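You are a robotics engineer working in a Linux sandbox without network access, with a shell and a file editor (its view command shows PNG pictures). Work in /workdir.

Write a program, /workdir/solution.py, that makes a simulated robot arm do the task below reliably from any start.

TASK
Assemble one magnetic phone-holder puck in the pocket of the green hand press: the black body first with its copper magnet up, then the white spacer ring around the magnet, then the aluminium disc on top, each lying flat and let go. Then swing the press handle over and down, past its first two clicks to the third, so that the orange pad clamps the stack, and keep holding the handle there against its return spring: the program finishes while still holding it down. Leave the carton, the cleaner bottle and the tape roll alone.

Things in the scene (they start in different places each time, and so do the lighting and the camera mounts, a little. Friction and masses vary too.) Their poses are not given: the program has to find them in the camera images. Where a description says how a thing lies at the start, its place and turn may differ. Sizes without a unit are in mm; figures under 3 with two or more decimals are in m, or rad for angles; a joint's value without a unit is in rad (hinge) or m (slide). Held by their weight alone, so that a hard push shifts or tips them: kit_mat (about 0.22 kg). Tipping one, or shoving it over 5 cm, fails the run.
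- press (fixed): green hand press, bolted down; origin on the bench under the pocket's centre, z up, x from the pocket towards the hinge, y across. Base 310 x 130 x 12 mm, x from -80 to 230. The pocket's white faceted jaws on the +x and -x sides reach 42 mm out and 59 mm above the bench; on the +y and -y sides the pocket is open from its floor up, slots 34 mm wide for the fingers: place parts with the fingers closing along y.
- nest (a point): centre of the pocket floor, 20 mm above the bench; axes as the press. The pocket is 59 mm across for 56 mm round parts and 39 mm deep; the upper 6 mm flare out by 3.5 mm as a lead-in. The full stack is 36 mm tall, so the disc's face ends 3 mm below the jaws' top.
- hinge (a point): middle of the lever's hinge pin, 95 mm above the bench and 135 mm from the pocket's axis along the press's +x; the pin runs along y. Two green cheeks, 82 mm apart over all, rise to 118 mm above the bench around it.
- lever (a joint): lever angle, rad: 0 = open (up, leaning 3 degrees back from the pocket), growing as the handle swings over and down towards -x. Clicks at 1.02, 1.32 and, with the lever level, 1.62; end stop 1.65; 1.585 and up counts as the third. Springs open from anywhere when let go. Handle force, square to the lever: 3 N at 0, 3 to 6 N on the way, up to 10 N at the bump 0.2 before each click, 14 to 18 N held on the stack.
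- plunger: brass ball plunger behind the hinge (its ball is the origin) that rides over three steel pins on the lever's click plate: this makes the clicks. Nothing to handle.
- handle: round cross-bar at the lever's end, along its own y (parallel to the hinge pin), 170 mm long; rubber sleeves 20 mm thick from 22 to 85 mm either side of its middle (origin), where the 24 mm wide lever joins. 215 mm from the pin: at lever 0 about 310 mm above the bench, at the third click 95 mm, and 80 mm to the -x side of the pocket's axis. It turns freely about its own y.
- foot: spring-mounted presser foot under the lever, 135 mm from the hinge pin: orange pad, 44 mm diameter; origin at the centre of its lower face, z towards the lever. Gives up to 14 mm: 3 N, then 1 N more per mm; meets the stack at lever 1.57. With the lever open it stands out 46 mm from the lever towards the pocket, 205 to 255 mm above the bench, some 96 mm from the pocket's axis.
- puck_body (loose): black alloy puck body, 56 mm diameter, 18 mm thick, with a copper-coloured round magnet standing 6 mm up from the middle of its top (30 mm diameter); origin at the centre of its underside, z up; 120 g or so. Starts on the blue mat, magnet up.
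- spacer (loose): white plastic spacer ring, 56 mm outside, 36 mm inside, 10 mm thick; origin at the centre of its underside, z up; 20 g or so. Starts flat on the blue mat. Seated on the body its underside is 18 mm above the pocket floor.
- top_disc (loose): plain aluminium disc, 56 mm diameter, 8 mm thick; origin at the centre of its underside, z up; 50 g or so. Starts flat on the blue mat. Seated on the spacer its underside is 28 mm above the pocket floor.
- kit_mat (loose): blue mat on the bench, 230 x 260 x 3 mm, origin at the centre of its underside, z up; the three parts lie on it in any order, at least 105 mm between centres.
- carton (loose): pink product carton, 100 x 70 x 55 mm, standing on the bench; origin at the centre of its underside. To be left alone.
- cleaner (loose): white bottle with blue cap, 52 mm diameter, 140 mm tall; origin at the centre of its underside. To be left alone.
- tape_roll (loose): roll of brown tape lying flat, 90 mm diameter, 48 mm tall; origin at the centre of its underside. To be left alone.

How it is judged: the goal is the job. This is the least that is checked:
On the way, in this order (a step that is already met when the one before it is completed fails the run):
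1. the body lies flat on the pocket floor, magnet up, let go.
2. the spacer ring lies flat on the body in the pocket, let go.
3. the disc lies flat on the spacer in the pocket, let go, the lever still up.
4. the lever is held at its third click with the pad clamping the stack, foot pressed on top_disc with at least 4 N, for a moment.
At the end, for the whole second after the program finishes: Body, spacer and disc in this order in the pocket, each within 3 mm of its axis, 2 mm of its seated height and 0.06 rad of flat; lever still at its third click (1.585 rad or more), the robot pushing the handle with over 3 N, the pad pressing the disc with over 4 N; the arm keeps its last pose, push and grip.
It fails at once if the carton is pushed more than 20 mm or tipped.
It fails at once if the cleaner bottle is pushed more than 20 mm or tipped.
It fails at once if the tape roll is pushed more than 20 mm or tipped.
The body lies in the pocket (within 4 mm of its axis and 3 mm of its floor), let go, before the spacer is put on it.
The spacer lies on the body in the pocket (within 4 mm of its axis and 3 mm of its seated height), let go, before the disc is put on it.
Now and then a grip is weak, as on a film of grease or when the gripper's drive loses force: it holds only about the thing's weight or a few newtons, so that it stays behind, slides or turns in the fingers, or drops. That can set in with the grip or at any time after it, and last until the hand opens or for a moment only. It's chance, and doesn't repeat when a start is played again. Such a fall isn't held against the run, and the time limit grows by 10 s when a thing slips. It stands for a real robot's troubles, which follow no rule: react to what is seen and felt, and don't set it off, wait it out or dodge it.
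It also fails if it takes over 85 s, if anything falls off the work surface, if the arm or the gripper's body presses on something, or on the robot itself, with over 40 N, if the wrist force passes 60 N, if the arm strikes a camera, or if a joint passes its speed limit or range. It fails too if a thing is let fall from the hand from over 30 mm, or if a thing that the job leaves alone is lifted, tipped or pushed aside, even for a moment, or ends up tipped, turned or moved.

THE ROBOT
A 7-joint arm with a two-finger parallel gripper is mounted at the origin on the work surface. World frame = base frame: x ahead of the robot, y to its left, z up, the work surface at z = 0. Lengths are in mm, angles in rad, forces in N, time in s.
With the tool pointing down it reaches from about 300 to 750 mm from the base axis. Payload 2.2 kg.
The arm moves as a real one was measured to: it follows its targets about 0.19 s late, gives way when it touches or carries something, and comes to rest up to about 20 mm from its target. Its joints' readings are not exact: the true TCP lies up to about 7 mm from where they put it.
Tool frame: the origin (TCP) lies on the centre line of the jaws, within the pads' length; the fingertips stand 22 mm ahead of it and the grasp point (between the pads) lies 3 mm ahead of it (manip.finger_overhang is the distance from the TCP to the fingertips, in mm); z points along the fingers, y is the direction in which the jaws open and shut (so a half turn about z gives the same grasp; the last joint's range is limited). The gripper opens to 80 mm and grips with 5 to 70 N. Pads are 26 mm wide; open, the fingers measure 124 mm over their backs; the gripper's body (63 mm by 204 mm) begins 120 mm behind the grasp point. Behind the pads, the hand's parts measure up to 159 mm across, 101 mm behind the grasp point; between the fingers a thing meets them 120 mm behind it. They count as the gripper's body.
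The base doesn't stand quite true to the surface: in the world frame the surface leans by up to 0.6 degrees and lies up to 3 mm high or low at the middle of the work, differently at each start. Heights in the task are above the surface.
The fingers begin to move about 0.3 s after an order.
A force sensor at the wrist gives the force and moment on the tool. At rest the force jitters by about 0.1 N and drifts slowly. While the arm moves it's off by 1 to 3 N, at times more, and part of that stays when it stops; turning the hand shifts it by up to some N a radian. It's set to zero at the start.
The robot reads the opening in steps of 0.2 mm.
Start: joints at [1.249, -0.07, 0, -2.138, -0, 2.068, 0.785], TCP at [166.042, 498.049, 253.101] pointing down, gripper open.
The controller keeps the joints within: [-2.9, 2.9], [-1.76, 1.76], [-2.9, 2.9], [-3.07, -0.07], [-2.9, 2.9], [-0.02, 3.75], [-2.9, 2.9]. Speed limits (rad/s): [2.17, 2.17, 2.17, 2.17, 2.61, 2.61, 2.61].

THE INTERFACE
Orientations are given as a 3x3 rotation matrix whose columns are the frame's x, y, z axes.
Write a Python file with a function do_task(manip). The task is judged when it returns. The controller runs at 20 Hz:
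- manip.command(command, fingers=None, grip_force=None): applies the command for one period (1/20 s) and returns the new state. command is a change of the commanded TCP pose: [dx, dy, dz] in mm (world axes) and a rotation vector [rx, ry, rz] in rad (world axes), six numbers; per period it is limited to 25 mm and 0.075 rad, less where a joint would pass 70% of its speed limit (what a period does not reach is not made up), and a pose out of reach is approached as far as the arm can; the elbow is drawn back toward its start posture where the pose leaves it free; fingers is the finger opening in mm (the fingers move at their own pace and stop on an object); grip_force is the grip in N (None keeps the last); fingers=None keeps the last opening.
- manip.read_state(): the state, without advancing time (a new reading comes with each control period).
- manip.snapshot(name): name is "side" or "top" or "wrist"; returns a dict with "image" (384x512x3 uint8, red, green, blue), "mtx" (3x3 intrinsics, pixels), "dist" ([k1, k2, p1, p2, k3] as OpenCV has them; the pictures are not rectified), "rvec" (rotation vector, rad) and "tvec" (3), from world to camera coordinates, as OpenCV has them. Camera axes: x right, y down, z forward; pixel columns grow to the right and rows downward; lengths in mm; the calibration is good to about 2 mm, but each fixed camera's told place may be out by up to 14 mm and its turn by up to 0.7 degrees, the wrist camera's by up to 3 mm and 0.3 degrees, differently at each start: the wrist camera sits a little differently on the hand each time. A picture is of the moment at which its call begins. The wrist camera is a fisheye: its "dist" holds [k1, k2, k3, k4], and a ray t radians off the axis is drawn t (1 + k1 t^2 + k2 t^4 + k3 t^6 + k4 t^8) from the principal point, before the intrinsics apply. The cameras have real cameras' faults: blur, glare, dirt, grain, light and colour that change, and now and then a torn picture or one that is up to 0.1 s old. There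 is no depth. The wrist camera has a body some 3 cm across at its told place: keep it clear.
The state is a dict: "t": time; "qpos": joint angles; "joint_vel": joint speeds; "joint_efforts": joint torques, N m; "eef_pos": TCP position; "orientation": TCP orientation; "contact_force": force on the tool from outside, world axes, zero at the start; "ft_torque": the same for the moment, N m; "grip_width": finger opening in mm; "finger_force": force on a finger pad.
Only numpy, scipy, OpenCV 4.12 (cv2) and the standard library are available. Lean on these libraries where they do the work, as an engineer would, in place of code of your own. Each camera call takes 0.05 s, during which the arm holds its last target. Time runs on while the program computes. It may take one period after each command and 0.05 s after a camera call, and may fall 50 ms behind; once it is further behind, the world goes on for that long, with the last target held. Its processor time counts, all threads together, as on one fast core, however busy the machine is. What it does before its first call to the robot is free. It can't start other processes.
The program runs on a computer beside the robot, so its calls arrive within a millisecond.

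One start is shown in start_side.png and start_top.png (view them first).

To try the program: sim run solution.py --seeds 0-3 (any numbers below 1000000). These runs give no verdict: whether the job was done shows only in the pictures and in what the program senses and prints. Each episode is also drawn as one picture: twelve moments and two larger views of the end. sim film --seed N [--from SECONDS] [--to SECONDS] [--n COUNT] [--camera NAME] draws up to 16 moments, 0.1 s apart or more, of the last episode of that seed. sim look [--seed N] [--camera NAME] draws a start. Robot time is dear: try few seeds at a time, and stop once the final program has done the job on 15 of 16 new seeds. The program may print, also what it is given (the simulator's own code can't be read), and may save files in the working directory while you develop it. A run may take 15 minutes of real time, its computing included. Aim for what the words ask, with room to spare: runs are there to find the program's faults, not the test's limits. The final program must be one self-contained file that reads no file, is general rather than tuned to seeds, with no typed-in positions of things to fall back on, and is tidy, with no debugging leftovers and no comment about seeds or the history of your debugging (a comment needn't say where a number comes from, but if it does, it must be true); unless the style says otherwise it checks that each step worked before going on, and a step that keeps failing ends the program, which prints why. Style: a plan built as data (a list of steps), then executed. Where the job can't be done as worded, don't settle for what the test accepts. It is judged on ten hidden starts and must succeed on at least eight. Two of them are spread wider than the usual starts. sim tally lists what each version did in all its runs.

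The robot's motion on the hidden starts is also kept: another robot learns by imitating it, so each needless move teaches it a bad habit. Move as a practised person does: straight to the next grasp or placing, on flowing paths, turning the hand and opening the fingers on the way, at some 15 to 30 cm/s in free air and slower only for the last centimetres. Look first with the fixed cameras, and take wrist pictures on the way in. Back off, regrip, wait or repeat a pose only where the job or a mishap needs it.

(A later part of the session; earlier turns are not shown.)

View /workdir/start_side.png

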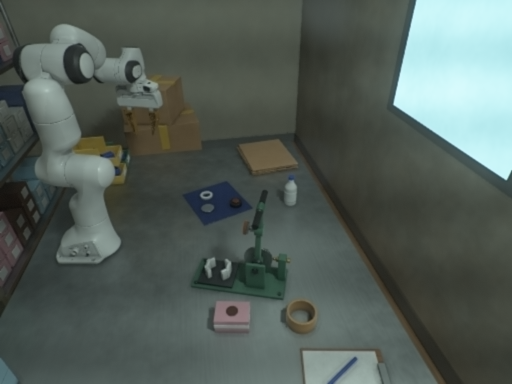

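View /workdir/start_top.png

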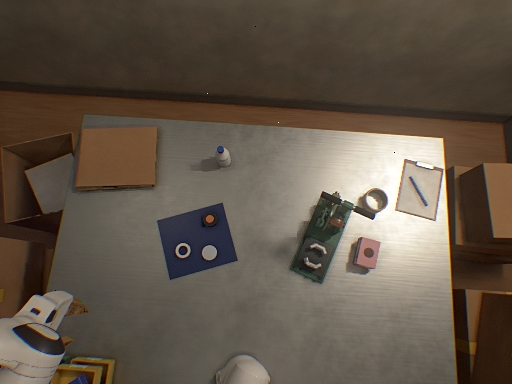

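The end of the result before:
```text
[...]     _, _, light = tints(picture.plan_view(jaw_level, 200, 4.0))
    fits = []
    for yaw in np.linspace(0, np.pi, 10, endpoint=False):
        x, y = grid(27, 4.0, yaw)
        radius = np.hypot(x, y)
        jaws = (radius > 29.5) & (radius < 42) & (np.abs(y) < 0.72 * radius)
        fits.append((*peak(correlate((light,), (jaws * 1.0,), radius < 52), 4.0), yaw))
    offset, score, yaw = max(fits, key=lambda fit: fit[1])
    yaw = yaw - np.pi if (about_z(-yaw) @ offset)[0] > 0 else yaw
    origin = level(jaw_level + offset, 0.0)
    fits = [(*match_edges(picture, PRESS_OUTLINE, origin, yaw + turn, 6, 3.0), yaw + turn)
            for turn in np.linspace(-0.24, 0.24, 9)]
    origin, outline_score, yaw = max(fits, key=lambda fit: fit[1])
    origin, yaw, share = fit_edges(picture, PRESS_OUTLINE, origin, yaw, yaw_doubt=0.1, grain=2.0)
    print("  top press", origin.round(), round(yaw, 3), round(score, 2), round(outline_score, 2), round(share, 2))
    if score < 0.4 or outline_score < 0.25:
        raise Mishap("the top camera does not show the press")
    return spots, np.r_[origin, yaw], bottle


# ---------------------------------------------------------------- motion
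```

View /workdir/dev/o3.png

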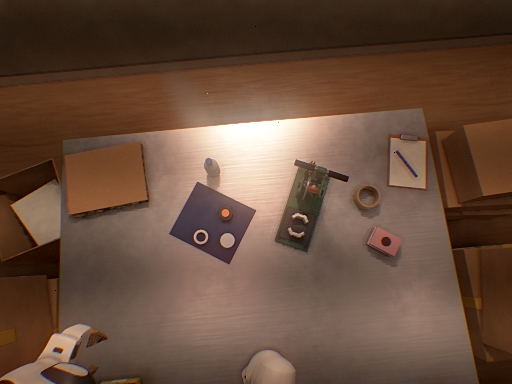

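```bash
cd /workdir; PYTHONPATH=dev python3 - <<'E'
from ed import *
between("def tints(view)","def correlate",'''def tints(view):
    """Blueness, greenness and lightness, as logarithms so that exposure drops out."""
    r, g, b = cv2.split(np.log(view + 12))
    return b - (r + g) / 2, g - (r + b) / 2, (r + g + b) / 3


def standing_out(tint, size):
    """How much more of a tint each patch of this many cells has than its surroundings."""
    tint = np.maximum(tint, np.median(tint))
    return cv2.blur(tint, (size, size)) - cv2.blur(tint, (2 * size + 1, 2 * size + 1))


''')
between("def survey_bench","# ------------------",'''def find_parts(picture, mat):
    """The three parts' spots, by their rings of colour, around the middle of the mat."""
    step = 3.0
    blue, _, light = tints(picture.plan_view(mat, 220, step))
    on_mat = np.hypot(*grid(len(blue), step)) < 175
    radius = np.hypot(*grid(27, step))
    spots = {}
    for part in PARTS:
        outer, *looks = zip(*part.rings)
        templates = [np.select([radius < r for r in outer], look) for look in looks]
        offset, score = peak(correlate((blue, light), templates, radius < 38) * on_mat, step)
        spot = level(mat + offset, MAT_TOP)
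        print("  top", part.name, spot.round(), round(score, 2))
        if score < 0.35 or any(apart(spot, other) < 70 for other in spots.values()):
            raise Mishap(f"the top camera does not show the {part.name}")
        spots[part.name] = spot
    return spots


def find_press(picture, base):
    """The press's (x, y, z, yaw): the white jaws give the pocket, the base's outline the yaw."""
    step = 4.0
    _, _, light = tints(picture.plan_view(level(base, JAW_TOP), 240, step))
    matches = []
    for yaw in np.linspace(0, np.pi, 10, endpoint=False):
        x, y = grid(27, step, yaw)
        radius = np.hypot(x, y)
        jaws = (radius > 29.5) & (radius < 42) & (np.abs(y) < 0.72 * radius)
        matches.append((*peak(correlate((light,), (jaws * 1.0,), radius < 52), step), yaw))
    offset, jaw_score, yaw = max(matches, key=lambda match: match[1])
    pocket = level(base + offset, 0.0)
    for turns in (np.add.outer([-np.pi, 0], [-0.14, 0, 0.14]).ravel(), (-0.1, -0.05, 0, 0.05, 0.1)):
        matches = [(*match_edges(picture, PRESS_OUTLINE, pocket, yaw + turn, 6, step), yaw + turn) for turn in turns]
        print("  dir", np.round([m[1] for m in matches], 2))
        origin, score, yaw = max(matches, key=lambda match: match[1])
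    origin, yaw, share = fit_edges(picture, PRESS_OUTLINE, origin, yaw, yaw_doubt=0.1, grain=2.0)
    print("  top press", origin.round(), round(yaw, 3), round(jaw_score, 2), round(score, 2), round(share, 2))
    if jaw_score < 0.4 or score < 0.4:
        raise Mishap("the top camera does not show the press")
    return np.r_[origin, yaw]


def survey_bench(picture):
    """From a top camera picture: the parts' spots, the press's pose and the bottle's spot."""
    step, centre = 6.0, np.array([450.0, 0.0, BASE_TOP])
    blue, green, light = tints(picture.plan_view(centre, 660, step))
    x, y = grid(len(blue), step)
    reach = np.hypot(x + centre[0], y) + 1000 * (x < -250)
    mat = centre + peak(standing_out(blue, 37) * (reach < 760), step)[0]
    base = centre + peak(standing_out(green, 21) * (reach < 760), step)[0]
    press = find_press(picture, base)
    # The bottle's cap is the one small blue thing away from the mat and the press.
    elsewhere = (apart((x, y), mat - centre) > 170) & (apart((x, y), base - centre) > 150) & (reach < 950)
    cap = centre + peak(standing_out(blue, 3) * np.exp(light) * elsewhere, step)[0] - picture.centre
    bottle = level(picture.centre + cap * (BOTTLE_TOP - picture.centre[2]) / cap[2], 0.0)
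    return find_parts(picture, mat), press, bottle


''')
save()
E
python3 - <<'E'
s=open('/workdir/dev/many.py').read()
s=s.replace("    q=np.array","    d=out[0][1]; dm=abs(d[:3].max()-d[3:].max()); out=out[3:]+out[2:3]\n    q=np.array").replace("+list(out[3][3:5])+[","+list(out[3][3:5])+[dm,").replace(":5",":6").replace("3:6])","3:5])").replace("outline |","outline dirmargin |")
s=s.replace("ims.append(im","B.append(bo); ims.append(im").replace("rows=[];","rows=[]; B=[];")+"\nB=np.array(B); print('bottle off',[(i,B[i]) for i in np.where(S.apart(B.T,np.median(B,0))>130)[0]])"
open('/workdir/dev/many.py','w').write(s)
E
time python3 dev/many.py; python3 dev/tops.py | sed 's/  dir \[[^]]*\]//g'
```

View /workdir/dev/o.png

```text
body spacer disc jaws outline dirmargin | r az yaw turn maxx miny rpart bottle
120
[   0.49    0.67    0.67    0.55    0.72    0.21  399.1    -0.62   -0.64    2.53 -329.43  151.48  476.39  117.41]
[  0.78   0.81   0.87   0.73   0.89   0.31 466.55  -0.28  -0.34   3.06 -53.41 300.49 616.84 264.3 ]
[  0.86   0.85   0.91   0.79   0.95   0.42 549.37   0.14  -0.08   3.58 180.41 509.86 711.58 908.26]
bottle off [(np.int64(5), array([ 630.13, -598.77,    0.  ])), (np.int64(8), array([ 597.62, -598.77,    0.  ])), (np.int64(17), array([ 608.46, -311.62,    0.  ])), (np.int64(22), array([ 657.22, -587.93,    0.  ])), (np.int64(40), array([ 603.04, -235.76,    0.  ])), (np.int64(43), array([ 651.8 , -279.11,    0.  ])), (np.int64(49), array([ 516.35, -322.45,    0.  ])), (np.int64(66), array([ 684.31, -528.33,    0.  ])), (np.int64(73), array([ 559.7 , -268.27,    0.  ])), (np.int64(84), array([ 581.37, -219.51,    0.  ])), (np.int64(114), array([ 559.7 , -598.77,    0.  ]))]
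0 0.47     top press [429. -64.   0.] -0.598 0.74 0.92 0.9 body [549. 231.   3.] 0.65 spacer [429. 381.   3.] 0.76 disc [444. 240.   3.] 0.86
1 0.46     top press [500. -72.   0.] -0.166 0.74 0.92 0.95 body [486. 234.   3.] 0.85 spacer [621. 225.   3.] 0.82 disc [588. 345.   3.] 0.91
2 0.45     top press [ 452. -236.    0.] -0.564 0.69 0.87 0.77 body [588. 339.   3.] 0.58 spacer [654. 258.   3.] 0.8 disc [540. 219.   3.] 0.84
3 0.44     top press [ 417. -117.    0.] -0.327 0.75 0.94 0.79 body [396. 261.   3.] 0.72 spacer [480. 375.   3.] 0.76 disc [390. 351.   3.] 0.88
4 0.44     top press [ 447. -113.    0.] -0.578 0.72 0.94 0.96 body [402. 330.   3.] 0.8 spacer [357. 249.   3.] 0.79 disc [495. 291.   3.] 0.89
5 0.43     top press [ 459. -177.    0.] -0.465 0.73 0.9 0.61 body [507. 204.   3.] 0.77 spacer [561. 273.   3.] 0.84 disc [552. 120.   3.] 0.9
6 0.44     top press [ 432. -200.    0.] -0.422 0.7 0.89 0.89 body [453. 258.   3.] 0.76 spacer [561. 273.   3.] 0.78 disc [498. 132.   3.] 0.87
7 0.55     top press [520.  41.   0.] -0.487 0.71 0.84 0.77 body [504. 306.   3.] 0.72 spacer [486. 435.   3.] 0.81 disc [414. 345.   3.] 0.89
8 0.47     top press [514.  20.   0.] -0.251 0.74 0.96 0.97 body [477. 285.   3.] 0.82 spacer [459. 408.   3.] 0.82 disc [369. 288.   3.] 0.89
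9 0.43     top press [464. -75.   0.] -0.252 0.72 0.93 0.9 body [480. 324.   3.] 0.65 spacer [390. 312.   3.] 0.8 disc [444. 177.   3.] 0.85
10 0.42     top press [ 491. -236.    0.] -0.538 0.73 0.88 0.91 body [579. 252.   3.] 0.81 spacer [534. 384.   3.] 0.83 disc [483. 297.   3.] 0.88
11 0.42     top press [ 445. -208.   -0.] -0.587 0.75 0.94 0.94 body [480. 231.   3.] 0.85 spacer [399. 285.   3.] 0.81 disc [381. 201.   3.] 0.89
12 0.43     top press [497.  16.   0.] -0.521 0.75 0.92 0.9 body [582. 246.   3.] 0.8 spacer [588. 348.   3.] 0.8 disc [660. 297.   3.] 0.84
13 0.43     top press [556.  58.   0.] -0.483 0.72 0.83 0.91 body [549. 399.   3.] 0.6 spacer [639. 282.   3.] 0.79 disc [525. 261.   3.] 0.8
14 0.43     top press [ 461. -222.    0.] -0.206 0.73 0.88 0.9 body [489. 156.   3.] 0.77 spacer [600. 201.   3.] 0.84 disc [486. 255.   3.] 0.87
15 0.42     top press [464. -80.   0.] -0.578 0.72 0.88 0.92 body [447. 189.   3.] 0.8 spacer [573. 219.   3.] 0.81 disc [495. 285.   3.] 0.88

real	0m52.909s
user	0m52.850s
sys	0m0.608s
```

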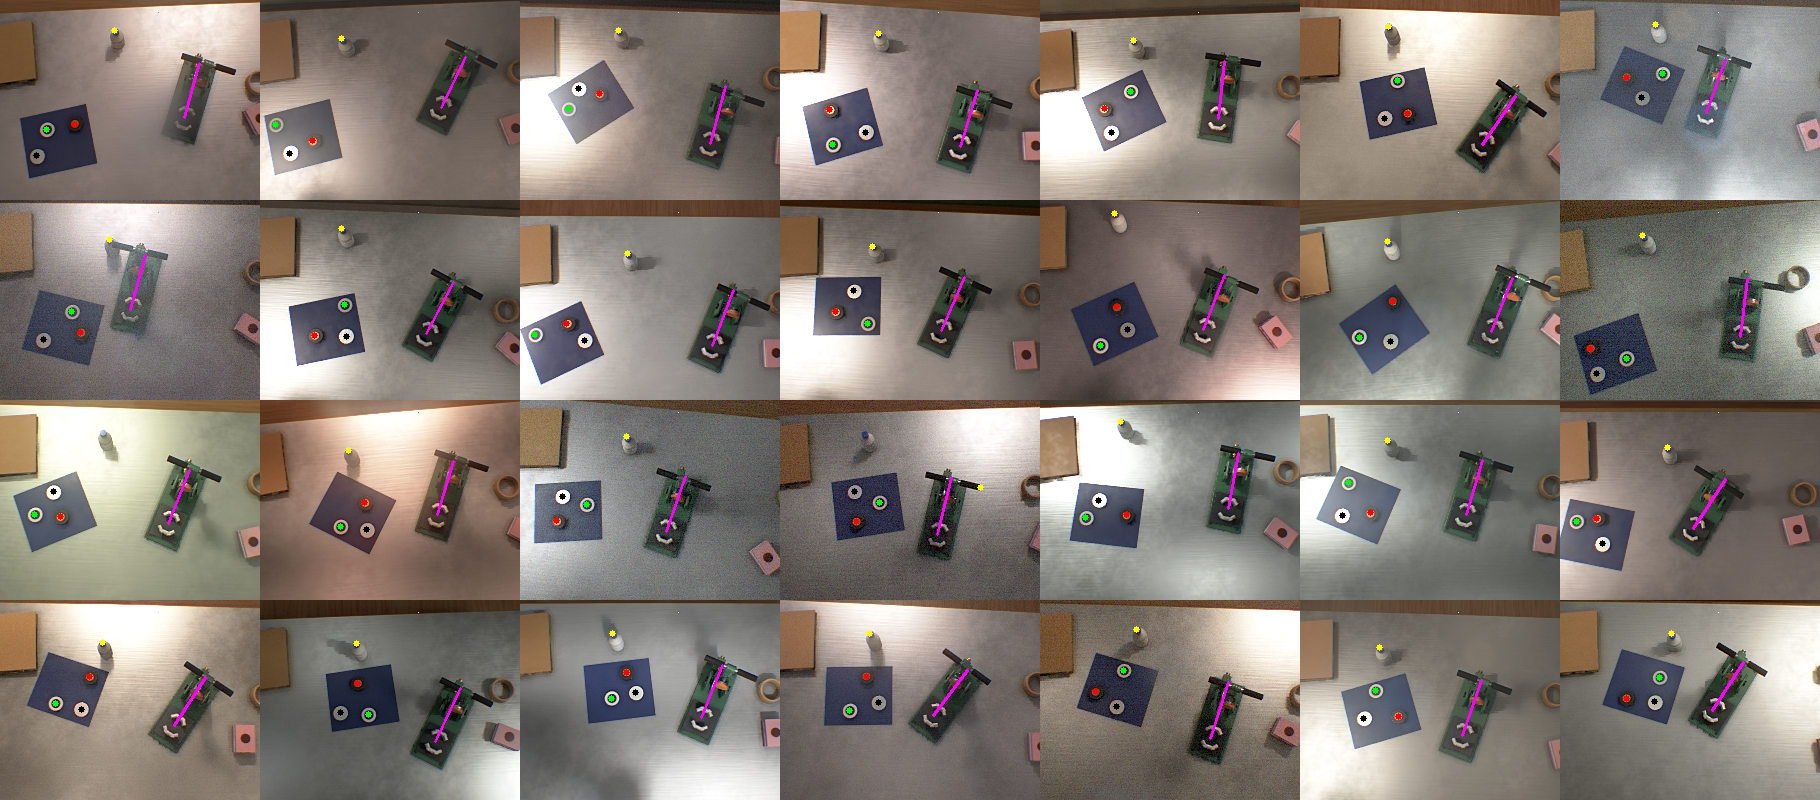

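```bash
cd /workdir; cp solution.py dev/solution_debug.py; PYTHONPATH=dev python3 - <<'E'
from ed import *
import ed,re
between("    # The bottle's cap is","    cap = centre",'''    # The bottle's cap is the one small blue thing around the mat.
    from_mat = apart((x, y), mat - centre)
    around = (from_mat > 170) & (from_mat < 480) & (apart((x, y), base - centre) > 170) & (reach < 950)
''')
rep("np.exp(light) * elsewhere","np.exp(light) * around")
between("    def locate(self","    # ---- parts",'''    def locate(self, part):
        """If the part has gone astray, find it again; if it is in the pocket, press it home."""
        if part.name not in self.lost:
            return
        arm = self.arm
        arm.fingers = OPEN
        last = self.in_press(self.spots[part.name])
        for dx, dy, height in VANTAGES:
            x, y = last[0] + dx, last[1] + dy
            vantage = self.at_press(min(x, 10.0) if abs(y) < 220 else x, y, height + FINGER_TIP)
            distance = np.hypot(*vantage[:2])
            vantage[:2] *= np.clip(distance, 340, 700) / distance
            arm.travel(Route(arm, [level(arm.aim, max(arm.aim[2], vantage[2]) + 1), vantage], self.placing_yaw))
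            arm.hold(0.3)
            picture = arm.look()
            at_pocket = dx == dy == 0 and apart(vantage, self.press) < 60
            in_pocket = at_pocket and top_of_stack(picture, self.press) is part
            spot = None if in_pocket else self.scan(picture, part, vantage)
            if spot is not None:
                self.spots[part.name] = spot
            if spot is not None or at_pocket and self.tamp(part):
                self.lost.remove(part.name)
                return
        raise Mishap(f"the {part.name} is not lying face up anywhere in sight")

    def scan(self, picture, part, around):
        """Where the picture shows the part, on the bench or on the press, or None."""
        known = [(self.bottle, 60), (self.press[:3], 15)]
        known += [(spot, 40) for name, spot in self.spots.items() if name != part.name]
        guesses = [level(around, self.press[2] + z) for z in (MAT_TOP, POCKET_FLOOR, 40.0, JAW_TOP)]
        matches = [match_edges(picture, part.edges, guess, picture.bearing(guess), 150, avoid=known)
                   for guess in guesses]
        origin, score = max(matches, key=lambda match: match[1] - 0.002 * abs(self.ground(match[0]) - match[0])[2])
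        if score < 0.62:
            return None
        return sight_part(picture, part, origin if apart(origin, self.press) < 45 else self.ground(origin), 15)

''')
rep("MAX_TRIES = 4\n","\n# Where to look for a lost part from: x and y in the press's axes from where it was last, and height.\nVANTAGES = ((0, 0, 110), (20, -110, 170), (20, 110, 170), (130, 0, 170), (-90, 0, 170))\nMAX_TRIES = 4\n")
rep("def top_of_stack(picture, origin, yaw):","def top_of_stack(picture, press):")
rep("(picture.colour(points, origin, yaw) for points in (\n","(picture.colour(points, press[:3], press[3]) for points in (\n")
rep("def sight_press(picture, origin, yaw, reach):\n    \"\"\"The press's (x, y, z, yaw) if its front shows within reach of origin, else None.\"\"\"\n    origin, score = match_edges(picture, PRESS_FRONT, origin, yaw, reach)\n    origin, yaw, share = fit_edges(picture, PRESS_FRONT, origin, yaw, 6.0, 0.05)",
"def sight_press(picture, guess, reach):\n    \"\"\"The press's (x, y, z, yaw) if its front shows within reach of guess, else None.\"\"\"\n    origin, score = match_edges(picture, PRESS_FRONT, guess[:3], guess[3], reach)\n    origin, yaw, share = fit_edges(picture, PRESS_FRONT, origin, guess[3], 6.0, 0.05)")
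rep("sight_press(arm.look(), self.press[:3], self.press[3], 20)","sight_press(arm.look(), self.press, 15 if self.press_sightings else 35)")
rep("2.5 if self.depth_checked else 5.0","2.5 if self.depth_checked else 6.0")
between("        if not -8 < gap < tolerance:","    def put_back",'''        if not -8 < gap < tolerance:
            self.lost.add(part.name)
            raise Mishap(f"the {part.name} was felt {gap:+.0f} mm from its seat")
        if top_of_stack(arm.look(), self.press) is not part:
            self.lost.add(part.name)
            raise Mishap(f"the {part.name} does not show on top of the stack")
        del self.spots[part.name]
        if firm:  # otherwise the part may have slid down in the fingers
            self.check_depth(gap)

    def check_depth(self, gap):
        self.depth_error, self.depth_checked = np.clip(self.depth_error + gap, -4.5, 4.5), True

''')
rep('"""Press on a part in the pocket with the fingertips, and feel whether it is seated."""','"""Press on the stack with the fingertips; return whether the part is there, seated or not."""')
between('        arm.stop(3 * UP)\n        if gap < -self',"    # ---- handle",'''        arm.stop(3 * UP)
        arm.release(70)
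        if gap < -part.height / 2:
            return False
        shows = top_of_stack(arm.look(), self.press) is part
        if shows and gap < self.seat_tolerance:
            del self.spots[part.name]
            self.check_depth(gap)
        elif shows or part is not BODY:
            self.spots[part.name] = top + (max(gap / 2, 2) - part.height) * UP
        else:
            raise Mishap("the body is in the pocket, but not magnet up")
        return True

''')
rep("""                raise Mishap(f"the fingers felt nothing beside the {part.name}")
""","""                raise Mishap(f"the fingers felt nothing beside the {part.name}")
            arm.hold(0.3)
""")
rep("seen = sight_part(arm.look(), part, expected, 8)","seen = sight_part(arm.look(), part, expected, 12)")
rep("        trouble = None\n        while","        trouble, firm_at = None, arm.time\n        while")
rep("""            if not arm.holds(HANDLE_WIDTH) or self.lever_angle() > THIRD_CLICK + 0.15:
                trouble = "the handle slipped in the fingers"
""","""            if arm.pad_force > HANDLE_GRIP / 3:
                firm_at = arm.time
            if not arm.holds(HANDLE_WIDTH) or self.lever_angle() > THIRD_CLICK + 0.15:
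                trouble = "the handle slipped in the fingers"
            elif arm.time - firm_at > 0.3:
                trouble = "the grip went weak"
""")
t=ed.s
t=re.sub(r'\n *print\("(  \w+|  top press|touch|held|seat|tamp|handle|end)",[^\n]*','',t)
t=re.sub(r'G = dict\([^\n]*\n','',t)
for k,v in dict(w='0.0025',tau='SERVO_LAG',ff='0.8',fv='0.8',lag='LAG',spread='0.035',ki='2.0',v0='80',kr='1.5',kp='0.25',shift='8',pickH='HOVER',pickL='30',placeH='80',placeL='28').items():
    t=t.replace('G["%s"]'%k,v).replace("G['%s']"%k,v)
ed.s=t
rep("LAG = 0.21\n","LAG, SERVO_LAG = 0.225, 0.1  # how late the hand follows its aim, and the servo's share of that\n")
rep("OPEN = 80.0\n","OPEN = 80.0\nHOVER = 160.0  # height of the control point from which the hand comes down on a part\n")
save()
E
cat solution.py
```

```text
"""Assemble a phone-holder puck in the hand press and hold the press shut.

The top camera gives a first fix on the parts and the press, the wrist camera refines it on
the way in, and heights are found by touch. Lengths are in mm, angles in rad, forces in N.
A hand pose is (x, y, z, yaw, tilt): fingers down, turned by yaw about the vertical, then
tilted about the hand's own x axis.
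"""
from collections import Counter, deque, namedtuple

import cv2
import numpy as np
from scipy.interpolate import BSpline
from scipy.ndimage import gaussian_filter1d
from scipy.spatial.transform import Rotation

UP = np.array([0.0, 0.0, 1.0])

# Robot
PERIOD = 0.05
LAG, SERVO_LAG = 0.225, 0.1  # how late the hand follows its aim, and the servo's share of that
FINGER_TIP = 22.0  # from the TCP to the fingertips
GRASP_POINT = 3.0  # from the TCP to the middle of the pads
OPEN = 80.0
HOVER = 160.0  # height of the control point from which the hand comes down on a part
PART_GRIP, HANDLE_GRIP = 30.0, 65.0
CRUISE, CREEP, ACCELERATION, TURN_RATE = 270.0, 25.0, 600.0, 1.1
EASING = 3.2  # on the way in to a contact: speed gained per mm still to go, 1/s
TOUCH_FORCE, JAM_FORCE, BUMP_FORCE = 3.5, 14.0, 28.0
# Denavit-Hartenberg rows: a, d, twist in quarter turns.
LINKS = ((0, 333, 0), (0, 0, -1), (0, 316, 1), (82.5, 0, 1), (-82.5, 384, -1), (0, 0, 1), (88, 0, 1))
# The arm's servo as fitted to recorded moves, in SI units. Stiffness and damping have six
# Cartesian terms, which act at the flange, followed by seven joint terms.
FLANGE = 177.0
STIFFNESS = np.array([750, 750, 750, 30, 30, 30, 76, 76, 98, 53, 70, 51, 19.0])
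DAMPING = np.array([58, 58, 58, 3.7, 3.7, 3.7, 12.6, 15.3, 13.3, 12.0, 5.1, 4.2, 2.0])
FRICTION = np.array([1.5, 2.5, 1.1, 1.8, 1.6, 1.5, 1.0])
MAX_WRIST_TURN = 3.62  # hand yaw less the bearing from the base, with the last joint near its limit
# Corners of the open hand and its camera: tool x, tool y, height over the fingertips.
HAND_CORNERS = np.array([(sx * x, sy * y, z) for sx in (-1, 1) for sy in (-1, 1) for x, y, z in
                         ((13, 40, 0), (13, 48, 0), (13, 62, 40), (32, 80, 120), (32, 102, 139))] + [(91, -17, 170)])

# Things
PART_WIDTH = 56.0
MAT_TOP, BASE_TOP, POCKET_FLOOR, JAW_TOP = 3.0, 12.0, 20.0, 59.0
BOTTLE_RADIUS, BOTTLE_TOP = 26.0, 140.0
# The press as blocks on its centre line: x from, x to, half width, top.
PRESS_DECK = ((-80, 230, 65, BASE_TOP), (-60, 60, 55, POCKET_FLOOR), (-42, 42, 34, JAW_TOP))
PRESS_LEVER = (90, 230, 41, 320)
HINGE = np.array([135.0, 0.0, 95.0])
LEVER_LENGTH, THIRD_CLICK = 215.0, 1.62
HANDLE_Y, HANDLE_WIDTH = -52.0, 20.0
HANDLE_TILT = 0.6  # leaning the hand keeps the raised handle within reach
CLAMP_FORCE = 19.5  # more than it takes to hold the third click

# Where to look for a lost part from: x and y in the press's axes from where it was last, and height.
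VANTAGES = ((0, 0, 110), (20, -110, 170), (20, 110, 170), (130, 0, 170), (-90, 0, 170))
MAX_TRIES = 4


class Mishap(Exception):
    """A step did not have its effect."""


def about_z(angle):
    return Rotation.from_rotvec(angle * UP).as_matrix()


def level(point, z):
    return np.array([point[0], point[1], z])


def apart(a, b):
    return np.hypot(a[0] - b[0], a[1] - b[1])


def beyond(force, dead_band):
    return force - np.clip(force, -dead_band, dead_band)


def smoothstep(u):
    u = np.clip(u, 0.0, 1.0)
    return u * u * (3 - 2 * u)


# ---------------------------------------------------------------- models of the things

def line(start, end, z, count, green=0):
    """Points on a straight level edge, as rows of x, y, z, the normal's x and y, and green.

    green is 1 or -1 where green paint lies to the right or left of the line, else 0.
    """
    along = np.subtract(end, start) / np.linalg.norm(np.subtract(end, start))
    return np.c_[np.linspace(start, end, count), np.tile([z, along[1], -along[0], green], (count, 1))]


def arc(radius, z, middle, count):
    """Points on a little more than half of a level circle, in the same form."""
    angle = middle + np.linspace(-1.9, 1.9, count)
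    c, s = np.cos(angle), np.sin(angle)
    return np.c_[radius * c, radius * s, np.full(count, z), c, s, np.zeros(count)]


def mirrored(*edges):
    half = np.vstack(edges)
    return np.vstack([half, half * [1, -1, 1, 1, -1, 1]])


# seat: height of the underside over the pocket floor.
# edges: the rims that stand out against what lies behind them when seen along +x.
# rings: (outer radius, blueness, lightness) from the middle outwards, relative to the mat.
Part = namedtuple("Part", "name seat height edges rings")
BODY = Part("body", 0.0, 18.0, np.vstack([arc(28, 18, 0, 14), arc(15, 24, 0, 34)]),
            ((15, -1.6, 0.5), (28, -0.7, -0.4)))
SPACER = Part("spacer", 18.0, 10.0, np.vstack([arc(28, 10, 0, 30), arc(18, 10, np.pi, 24)]),
              ((18, 0.0, 0.0), (28, -0.7, 1.0)))
DISC = Part("disc", 28.0, 8.0, arc(28, 8, 0, 44), ((28, -0.7, 0.9),))
PARTS = (BODY, SPACER, DISC)

# The front of the press as the wrist camera sees it past a part in the fingers:
# the base, the black plate on it, and the inner edges of the front jaw.
PRESS_FRONT = mirrored(
    line((-79.6, 3), (-79.6, 55), BASE_TOP, 8, 1), line((-72, 64.2), (-15, 64.2), BASE_TOP, 12, 1),
    line((-60.3, 3), (-60.3, 42), POCKET_FLOOR, 6, -1), line((-50, 54.7), (-15, 54.7), POCKET_FLOOR, 6, -1),
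    line((-29.5, 1), (-29.5, 10), 53, 6), line((-28, 13.7), (-19, 22.7), 53, 8))
PRESS_OUTLINE = mirrored(
    line((-80, 3), (-80, 55), BASE_TOP, 10), line((-72, 65), (150, 65), BASE_TOP, 36),
    line((-60, 3), (-60, 42), POCKET_FLOOR, 6), line((60, 3), (60, 42), POCKET_FLOOR, 6))


# ---------------------------------------------------------------- vision

class Picture:
    """An image with its camera model."""

    def __init__(self, shot):
        self.image = shot["image"]
        self.mtx = np.array(shot["mtx"], float)
        self.dist = np.array(shot["dist"], float)
        self.axes = Rotation.from_rotvec(np.ravel(shot["rvec"])).as_matrix().T
        self.centre = -self.axes @ np.ravel(shot["tvec"])

    def project(self, points):
        local = (points.reshape(-1, 1, 3) - self.centre) @ self.axes
        if self.dist.size == 4:
            rays = local[..., :2] / np.maximum(local[..., 2:], 1.0)
            pixels = cv2.fisheye.distortPoints(rays, self.mtx, self.dist)
        else:
            pixels = cv2.projectPoints(local, np.zeros(3), np.zeros(3), self.mtx, self.dist)[0]
        return pixels.reshape(points.shape[:-1] + (2,)).astype(np.float32)

    def sample(self, pixels):
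        return cv2.remap(self.image, pixels, None, cv2.INTER_LINEAR,
                         borderMode=cv2.BORDER_REPLICATE).astype(np.float32)

    def plan_view(self, centre, half, step):
        """A level square around centre, with columns along world x and rows along world y."""
        n = int(np.ceil(half / step / 5))
        dx, dy = np.meshgrid(*[np.arange(-n, n + 1) * 5.0 * step] * 2)
        pixels = self.project(centre + np.dstack([dx, dy, 0 * dx]))
        return self.sample(cv2.resize(pixels, None, fx=5, fy=5)[2:-2, 2:-2].copy())

    def colour(self, edges, origin, yaw):
        """The logarithm of the typical red, green and blue at a model's points."""
        return np.log(np.median(self.sample(self.project(placed(edges, origin, yaw)[0][None]))[0], axis=0) + 12)

    def bearing(self, point):
        return np.arctan2(point[1] - self.centre[1], point[0] - self.centre[0])


def grid(size, step, yaw=0.0):
    """Coordinates of a plan view's cells from its middle, in axes turned by yaw."""
    x, y = np.meshgrid(*[(np.arange(size) - (size - 1) / 2) * step] * 2)
    return np.cos(yaw) * x + np.sin(yaw) * y, np.cos(yaw) * y - np.sin(yaw) * x


def peak(score, step):
    """Offset of a square map's highest cell from its middle, and that cell's value."""
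    row, col = np.unravel_index(np.argmax(score), score.shape)
    middle = (len(score) - 1) / 2
    return np.array([col - middle, row - middle, 0.0]) * step, score[row, col]


def tints(view):
    """Blueness, greenness and lightness, as logarithms so that exposure drops out."""
    r, g, b = cv2.split(np.log(view + 12))
    return b - (r + g) / 2, g - (r + b) / 2, (r + g + b) / 3


def standing_out(tint, size):
    """How much more of a tint each patch of this many cells has than its surroundings."""
    tint = np.maximum(tint, np.median(tint))
    return cv2.blur(tint, (size, size)) - cv2.blur(tint, (2 * size + 1, 2 * size + 1))


def correlate(layers, templates, mask):
    """Normalised correlation of several layers at once, each with its own template."""
    mask = mask.astype(np.float32)
    product = energy = norm = 0.0
    for layer, template in zip(layers, templates):
        template = ((template - np.average(template, weights=mask)) * mask).astype(np.float32)
        product += cv2.filter2D(layer, -1, template)
        energy += cv2.filter2D(layer ** 2, -1, mask) - cv2.filter2D(layer, -1, mask) ** 2 / mask.sum()
        norm += (template ** 2).sum()
    return product / np.sqrt(norm * (np.maximum(energy, 0) + 0.003 * mask.sum()))


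def placed(edges, origin, yaw):
    turn = about_z(yaw)
    return origin + edges[:, :3] @ turn.T, edges[:, 3:5] @ turn[:, :2].T


def match_edges(picture, edges, origin, yaw, reach, step=1.5, avoid=()):
    """Slide an edge model over the picture; return its best origin and a score up to 1."""
    points, normals = placed(edges, origin, yaw)
    middle = points.mean(axis=0)
    scale = (picture.centre[2] - middle[2]) / (picture.centre[2] - points[:, 2:])
    cells = np.rint((picture.centre + (points - picture.centre) * scale - middle)[:, :2] / step).astype(int)
    size = np.abs(cells).max()
    # Directions are compared as doubled angles, so either side of an edge may be the light one.
    doubled = 2 * np.arctan2(normals[:, 1], normals[:, 0])
    template = np.zeros((2 * size + 1, 2 * size + 1, 2), np.float32)
    np.add.at(template, (cells[:, 1] + size, cells[:, 0] + size), np.c_[np.cos(doubled), np.sin(doubled)])
    view = np.log(cv2.GaussianBlur(picture.plan_view(middle, size * step + reach, step), (0, 0), 0.8) + 8)
    gx, gy = cv2.Sobel(view, -1, 1, 0), cv2.Sobel(view, -1, 0, 1)
    xx, yy, xy = (cv2.transform(product, np.ones((1, 3))) for product in (gx * gx, gy * gy, gx * gy))
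    noise = 9 * np.percentile((xx + yy)[::3, ::3], 25) + 0.02
    field = np.dstack([xx - yy, 2 * xy]) / (xx + yy + noise)[..., None]
    scores = cv2.matchTemplate(field, template, cv2.TM_CCORR) / len(edges)
    for point, radius in avoid:
        scores[apart(grid(len(scores), step), point - origin) < radius] = 0
    shift, score = peak(scores, step)
    return origin + shift, score


def fit_edges(picture, edges, origin, yaw, height_doubt=0.01, yaw_doubt=1e-4, grain=1.0):
    """Refine an edge model's origin and yaw; also return the share of its points that fit.

    A fifth unknown takes up the glow by which light faces spread over dark ones.
    """
    prior = np.array([0.02, 0.02, 1 / height_doubt, 1 / yaw_doubt, 1.0])
    painted = edges[:, 5] != 0
    moved = np.zeros(5)
    for window in (4.5 * grain, 3.5 * grain):
        points, normals = placed(edges, origin + moved[:3], yaw + moved[3])
        offsets = np.arange(-window, window + 0.01, 0.25 * grain)
        across = points[:, None] + normals[:, None] * offsets[:, None]
        along = np.cross(UP, normals)[:, None] * 0.8 * grain
        profile = sum(picture.sample(picture.project(across + k * along)) for k in (-1, 0, 1))
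        slope = gaussian_filter1d(profile, 2.5, axis=1, order=1, mode="nearest")
        greening = edges[:, 5:] * (slope @ [-1.5, 3.0, -1.5])
        strength = np.where(painted[:, None], greening, np.linalg.norm(slope, axis=2))
        best, contrast = strength.argmax(axis=1), np.maximum(strength.max(axis=1), 0)
        crest = np.maximum(strength - 0.6 * contrast[:, None], 0) + 1e-9
        weight = contrast / (contrast + 0.3 + 0.25 * np.median(contrast)) * (np.abs(offsets[best]) < window - 0.6 * grain)
        glow = -np.sign(slope[np.arange(len(edges)), best].sum(axis=1)) * ~painted
        rays = (points - picture.centre) / (picture.centre[2] - points[:, 2:])
        jacobian = np.c_[normals[:, :2], (normals * rays).sum(axis=1),
                         np.cross(points - origin - moved[:3], normals)[:, 2], glow]
        seen = crest @ offsets / crest.sum(axis=1) + jacobian[:, :4] @ moved[:4]
        for tolerance in np.array([3.0, 1.5, 1.0, 1.0]) * grain:
            weighted = jacobian.T * weight / (1 + ((seen - jacobian @ moved) / tolerance) ** 2) ** 2
            moved = np.linalg.solve(weighted @ jacobian + np.diag(prior ** 2), weighted @ seen)
    fitting = (np.abs(seen - jacobian @ moved) < 1.2 * grain) & (weight > 0.2)
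    return origin + moved[:3], yaw + moved[3], fitting.mean()


def shows_magnet(picture, origin):
    """Whether a part lying here has much more red in its middle than on its rim."""
    middle, rim = (picture.colour(points, origin, picture.bearing(origin)) for points in (arc(6, 24, 0, 20), arc(24, 18, 0, 20)))
    return middle[0] - rim[0] > 0.2


def sight_part(picture, part, guess, reach, height_doubt=0.01):
    """The centre of the part's underside if it lies flat within reach of guess, else None."""
    origin, score = match_edges(picture, part.edges, guess, picture.bearing(guess), reach)
    origin, _, share = fit_edges(picture, part.edges, origin, picture.bearing(origin), height_doubt)
    return origin if score > 0.5 and share > 0.5 and (part is not BODY or shows_magnet(picture, origin)) else None


def sight_press(picture, guess, reach):
    """The press's (x, y, z, yaw) if its front shows within reach of guess, else None."""
    origin, score = match_edges(picture, PRESS_FRONT, guess[:3], guess[3], reach)
    origin, yaw, share = fit_edges(picture, PRESS_FRONT, origin, guess[3], 6.0, 0.05)
    return np.r_[origin, yaw] if score > 0.4 and share > 0.5 else None


def top_of_stack(picture, press):
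    """The uppermost part in the pocket, told by colour; an empty pocket passes for the disc."""
    middle, ring, jaw, plate = (picture.colour(points, press[:3], press[3]) for points in (
        arc(5, 47, 0, 20), arc(23, 45, 0, 20),
        line((-36, -12), (-36, 12), 57, 20), line((-56, -30), (-56, 30), POCKET_FLOOR, 20)))
    if (middle - jaw) @ [1, 0, -1] < 0.3:  # no copper
        return DISC
    return SPACER if ring.mean() > (jaw.mean() + plate.mean()) / 2 else BODY


def find_parts(picture, mat):
    """The three parts' spots, by their rings of colour, around the middle of the mat."""
    step = 3.0
    blue, _, light = tints(picture.plan_view(mat, 220, step))
    on_mat = np.hypot(*grid(len(blue), step)) < 175
    radius = np.hypot(*grid(27, step))
    spots = {}
    for part in PARTS:
        outer, *looks = zip(*part.rings)
        templates = [np.select([radius < r for r in outer], look) for look in looks]
        offset, score = peak(correlate((blue, light), templates, radius < 38) * on_mat, step)
< truncated lines 308-674 >
...nywhere in sight")

    def scan(self, picture, part, around):
        """Where the picture shows the part, on the bench or on the press, or None."""
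        known = [(self.bottle, 60), (self.press[:3], 15)]
        known += [(spot, 40) for name, spot in self.spots.items() if name != part.name]
        guesses = [level(around, self.press[2] + z) for z in (MAT_TOP, POCKET_FLOOR, 40.0, JAW_TOP)]
        matches = [match_edges(picture, part.edges, guess, picture.bearing(guess), 150, avoid=known)
                   for guess in guesses]
        origin, score = max(matches, key=lambda match: match[1] - 0.002 * abs(self.ground(match[0]) - match[0])[2])
        if score < 0.62:
            return None
        return sight_part(picture, part, origin if apart(origin, self.press) < 45 else self.ground(origin), 15)

    # ---- parts

    def reach(self, part):
        """Come down around the part until the fingertips touch what it lies on."""
        arm = self.arm
        if part.name not in self.spots or np.linalg.norm(arm.tips - self.spots[part.name]) < 9 and arm.width > PART_WIDTH:
            return
        arm.fingers = OPEN
        first = not self.homes
        guess = spot = self.spots[part.name]
        # In the pocket there is nothing to touch down on, and the jaws hide the part's rim.
        in_pocket = apart(spot, self.press) < 30
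        low = guess + FINGER_TIP * UP
        route = Route(arm, [*self.way_to(guess), low + 30 * UP, low - (0 if in_pocket else 25) * UP],
                      self.grasping_yaw(part), creep=25)
        sightings = deque(maxlen=3)
        self.lost.add(part.name)
        for tick, remaining in enumerate(arm.follow(route)):
            aside, height = apart(arm.tips, spot), arm.tips[2] - spot[2]
            if remaining < 110 and (arm.pad_force > 1.0 or height < 12 and arm.force[2] > 1.5 * TOUCH_FORCE):
                break
            if height > 12:
                arm.tare()
            if aside < (150 if first else 70) and height > part.height + 8 and tick % 3 == 0 and not in_pocket:
                by_size = first and height < 100 and aside < 30
                picture = arm.look()
                seen = sight_part(picture, part, level(spot, guess[2] - self.depth_error),
                                  45 if len(sightings) < 3 else 15, 8.0 if by_size else 0.01)
                if seen is not None:
                    sightings.append(seen + self.depth_error * UP)
                    spot = self.spots[part.name] = np.median(sightings, axis=0)
                    route.shift[:2] = (spot - guess)[:2]
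            if not sightings and not in_pocket and height < part.height + 10 and remaining < 60:
                raise Mishap(f"the {part.name} is not where it was")
            clearance = arm.aim[2] - FINGER_TIP - spot[2]
            route.limit = CREEP + EASING * max(clearance - (8 if first else 5), 0)
            if (aside > 8 or len(sightings) < 2) and height > part.height + 4:
                route.limit = min(route.limit, max(15.0, 3 * EASING * (clearance - part.height - 6)))
            route.limit += 3 * max(aside - 20, 0) + (CRUISE if remaining > 150 else 0)
        else:
            if not in_pocket:
                raise Mishap(f"the fingers felt nothing beside the {part.name}")
            arm.hold(0.3)
        if height > part.height + 2:
            arm.stop(3 * UP)
            raise Mishap(f"a finger came down on the {part.name} or on something beside it")
        if sightings:  # the felt height says where along the line of sight the part is
            ray = picture.centre - spot
            spot = spot + ray * height / ray[2]
        if first:  # the top camera's error is much the same all over the bench
            self.press[:3] += spot - guess
            self.bottle = self.bottle + spot - guess
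            self.spots = {name: other + spot - guess for name, other in self.spots.items()}
        self.homes.setdefault(part.name, spot)
        self.spots[part.name] = level(spot, arm.tips[2])
        self.lost.remove(part.name)
        arm.stop(level(np.clip(spot - arm.tips, -4, 4), 1.5))

    def grip(self, part):
        """Close the fingers on the part and see how it sits in them."""
        if part.name not in self.spots:
            return
        arm = self.arm
        arm.grasp(PART_GRIP)
        if not arm.holds(PART_WIDTH):
            self.lost.add(part.name)
            raise Mishap(f"the fingers shut to {arm.width:.0f} mm, so not on the {part.name}")
        expected = level(arm.tips, self.spots[part.name][2] - self.depth_error)
        seen = sight_part(arm.look(), part, expected, 12)
        self.held_at = arm.axes.T @ ((expected if seen is None else seen) - arm.position)

    def underside(self, part):
        """Where the held part is; if it has slipped out, note where to look for it."""
        arm = self.arm
        if not arm.holds(PART_WIDTH):
            self.lost.add(part.name)
            arm.fingers = OPEN
            if arm.speed > 80:
                arm.brake()
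            else:
                arm.stop()
            raise Mishap(f"the {part.name} slipped out of the fingers")
        self.spots[part.name] = arm.position + arm.axes @ self.held_at
        return self.spots[part.name]

    def seated_pose(self, part):
        pose = np.r_[self.at_press(0, 0, POCKET_FLOOR + part.seat), self.placing_yaw, 0.0]
        pose[:3] -= hand_axes(pose).apply(self.held_at)
        return pose

    def place(self, part):
        """Carry the part to the pocket, lower it until it is felt to seat, and let go."""
        if part.name not in self.spots:
            return
        arm = self.arm
        taken_at, taken_from = arm.aim.copy(), self.spots[part.name]
        planned = self.seated_pose(part)
        depth = JAW_TOP - POCKET_FLOOR - part.seat
        mouth = planned[:3] + depth * UP
        route = Route(arm, [arm.aim[:3] + 60 * UP, self.beside_press(arm.position, 95), mouth + 80 * UP,
                            mouth + 28 * UP, planned[:3] - 30 * UP], planned[3], creep=30)
        tolerance, firm = self.seat_tolerance, True
        for tick, remaining in enumerate(arm.follow(route)):
            x, y, z = self.in_press(self.underside(part))
            aside, height, gap = np.hypot(x, y), z - JAW_TOP, z - POCKET_FLOOR - part.seat
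            firm &= arm.pad_force > 0.8 * PART_GRIP
            if route.length - remaining < 20 and arm.pad_force < PART_GRIP / 3:
                arm.fingers = OPEN
                arm.travel(Route(arm, [(arm.aim + taken_at)[:3] / 2, taken_at[:3]], taken_at[3], creep=0))
                arm.release(PART_WIDTH)
                self.spots[part.name] = taken_from
                raise Mishap("the grip went weak")
            arriving = remaining < depth + 130 and aside < 60
            if not arriving or height > 6 and np.linalg.norm(arm.force) < TOUCH_FORCE:
                arm.tare()
            if not arriving:
                continue
            if arm.force[2] > (TOUCH_FORCE if gap < tolerance else JAM_FORCE):
                break
            if height < 0:
                route.shift[:2] += 1.5 * PERIOD * beyond(arm.force, 1.5)[:2]
            elif height > 6 and tick % 3 == 0 and (aside < 25 or len(self.press_sightings) < 4):
                seen = sight_press(arm.look(), self.press, 15 if self.press_sightings else 35)
                if seen is not None:
                    self.press_sightings.append(seen)
                    self.press = np.median(self.press_sightings, axis=0)
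                    route.shift = self.seated_pose(part) - planned
            above_seat = arm.aim[2] - self.seated_pose(part)[2]
            entry_speed = 50.0 if height < 2 else np.interp(aside, [2.0, 4.0], [50.0, 5.0])
            route.limit = min(entry_speed + EASING * max(above_seat - depth - 3, 0),
                              CREEP + EASING * max(above_seat - tolerance, 0)) + 3 * max(aside - 15, 0)
        arm.stop()
        if gap > max(tolerance, part.height - 1):
            self.put_back(part)
            raise Mishap(f"the {part.name} stuck {gap:.0f} mm above its seat")
        arm.release(PART_WIDTH)
        if not -8 < gap < tolerance:
            self.lost.add(part.name)
            raise Mishap(f"the {part.name} was felt {gap:+.0f} mm from its seat")
        if top_of_stack(arm.look(), self.press) is not part:
            self.lost.add(part.name)
            raise Mishap(f"the {part.name} does not show on top of the stack")
        del self.spots[part.name]
        if firm:  # otherwise the part may have slid down in the fingers
            self.check_depth(gap)

    def check_depth(self, gap):
        self.depth_error, self.depth_checked = np.clip(self.depth_error + gap, -4.5, 4.5), True

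    def put_back(self, part):
        """Lay a badly held part down where it came from, to take it afresh."""
        arm = self.arm
        spot = self.homes[part.name]
        route = Route(arm, [*self.way_to(spot), spot + 60 * UP, spot], self.placing_yaw, creep=FINGER_TIP + 15)
        for remaining in arm.follow(route):
            self.underside(part)
            if remaining < 90 and arm.force[2] > 2 * TOUCH_FORCE:
                break
        arm.stop()
        arm.release(PART_WIDTH)
        self.lost.add(part.name)

    def tamp(self, part):
        """Press on the stack with the fingertips; return whether the part is there, seated or not."""
        arm = self.arm
        arm.fingers = 38.0
        top = self.at_press(0, 0, POCKET_FLOOR + part.seat + part.height + self.depth_error)
        low = top + FINGER_TIP * UP
        route = Route(arm, [level(top, arm.aim[2] + 1), level(top, arm.aim[2] - 30), low - 25 * UP],
                      self.placing_yaw, creep=25 + 30)
        arm.tare()
        for _ in arm.follow(route):
            gap = arm.tips[2] - top[2]
            if arm.force[2] > (TOUCH_FORCE if gap < self.seat_tolerance else JAM_FORCE):
                break
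        arm.stop(3 * UP)
        arm.release(70)
        if gap < -part.height / 2:
            return False
        shows = top_of_stack(arm.look(), self.press) is part
        if shows and gap < self.seat_tolerance:
            del self.spots[part.name]
            self.check_depth(gap)
        elif shows or part is not BODY:
            self.spots[part.name] = top + (max(gap / 2, 2) - part.height) * UP
        else:
            raise Mishap("the body is in the pocket, but not magnet up")
        return True

    # ---- handle

    def take_handle(self):
        arm = self.arm
        arm.fingers, arm.trimming = OPEN, True
        goal = self.on_handle(0.0)
        back = -hand_axes(goal).apply(UP)
        points = [goal[:3] + 85 * back, goal[:3] + 10 * back, goal[:3]]
        if self.in_press(arm.position)[2] < 200:
            points = [arm.aim[:3] + 20 * UP, level(arm.aim, self.press[2] + 190), self.at_press(10, HANDLE_Y, 345)] + points
        elif np.linalg.norm(arm.position - goal[:3]) < 40:
            points = [goal[:3] + back, goal[:3]]
        for remaining in arm.follow(Route(arm, points, *goal[3:], turning=(0.15, 0.85), creep=0)):
            arm.tare()
            if remaining < 200:
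                arm.fingers = 64.0
        arm.fingers = 0.0
        arm.hold(0.2)
        arm.tare()
        arm.trimming = False
        arm.grasp(HANDLE_GRIP)
        if not arm.holds(HANDLE_WIDTH) or arm.pad_force < HANDLE_GRIP / 3:
            arm.release(50)
            raise Mishap("the fingers have no firm hold of the handle")

    def turn_lever(self, lever, relief):
        """One period on the handle's arc, yielding to forces that do not turn the lever."""
        rise = THIRD_CLICK - self.lever_angle()
        across = np.array([[-np.cos(rise), 0, np.sin(rise)], [0, 1, 0]]) @ about_z(self.press[3]).T
        relief += 4.0 * PERIOD * beyond(across @ self.arm.force, 2.5)
        self.arm.step(self.on_handle(lever) + np.r_[relief @ across, 0, 0])

    def swing(self):
        """Pull the lever over and down until the pad clamps the stack, and stay there."""
        arm = self.arm
        lever, rate, relief = 0.0, 0.0, np.zeros(2)
        trouble, firm_at = None, arm.time
        while trouble is None and not (self.lever_angle() > THIRD_CLICK - 0.06 and arm.force[2] > CLAMP_FORCE):
            clamping = np.clip(0.025 * (CLAMP_FORCE + 3.5 - arm.force[2]), 0.08, 0.25)
            wanted = np.interp(self.lever_angle(), [1.15, 1.55], [0.9, clamping])
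            rate = min(rate + 2.0 * PERIOD, wanted)
            lever += rate * PERIOD
            self.turn_lever(lever, relief)
            if arm.pad_force > HANDLE_GRIP / 3:
                firm_at = arm.time
            if not arm.holds(HANDLE_WIDTH) or self.lever_angle() > THIRD_CLICK + 0.15:
                trouble = "the handle slipped in the fingers"
            elif arm.time - firm_at > 0.3:
                trouble = "the grip went weak"
            elif np.linalg.norm(arm.force) > 2 * CLAMP_FORCE:
                trouble = "the lever is blocked"
        if trouble is None:
            for _ in range(8):
                self.turn_lever(lever, relief)
            if arm.holds(HANDLE_WIDTH) and arm.force[2] > CLAMP_FORCE - 3:
                return
            trouble = "the handle did not stay down"
        # The spring would fling the lever open, so lead it back before letting go.
        rate = 0.0
        while lever > 0.05 and arm.width > HANDLE_WIDTH / 3:
            rate = min(rate + 2.0 * PERIOD, 0.8, 0.1 + 2.0 * lever)
            lever -= rate * PERIOD
            self.turn_lever(lever, relief)
        arm.hold(0.2)
        arm.release(60)
        raise Mishap(trouble)


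# ---------------------------------------------------------------- the plan

# After a mishap the plan resumes this many steps back.
Step = namedtuple("Step", "name action arguments back")

PLAN = [
    Step("survey the bench", Job.survey, (), 0),
    *(step for part in PARTS for step in (
        Step(f"locate the {part.name}", Job.locate, (part,), 0),
        Step(f"reach for the {part.name}", Job.reach, (part,), 1),
        Step(f"grip the {part.name}", Job.grip, (part,), 2),
        Step(f"seat the {part.name}", Job.place, (part,), 3))),
    Step("take the handle", Job.take_handle, (), 0),
    Step("swing the lever to the third click", Job.swing, (), 1),
]


def do_task(manip):
    job = Job(manip)
    failures = Counter()
    index = 0
    while index < len(PLAN):
        step = PLAN[index]
        try:
            step.action(job, *step.arguments)
            index += 1
        except Mishap as mishap:
            failures[step.name] += 1
            print(f"{job.arm.time:.1f} s, {step.name}: {mishap}")
            if failures[step.name] == MAX_TRIES:
                print(f"Giving up: could not {step.name} in {MAX_TRIES} tries.")
                return
            index -= step.back
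    print(f"Done at {job.arm.time:.1f} s: holding the handle down with {job.arm.force[2]:.0f} N.")
```

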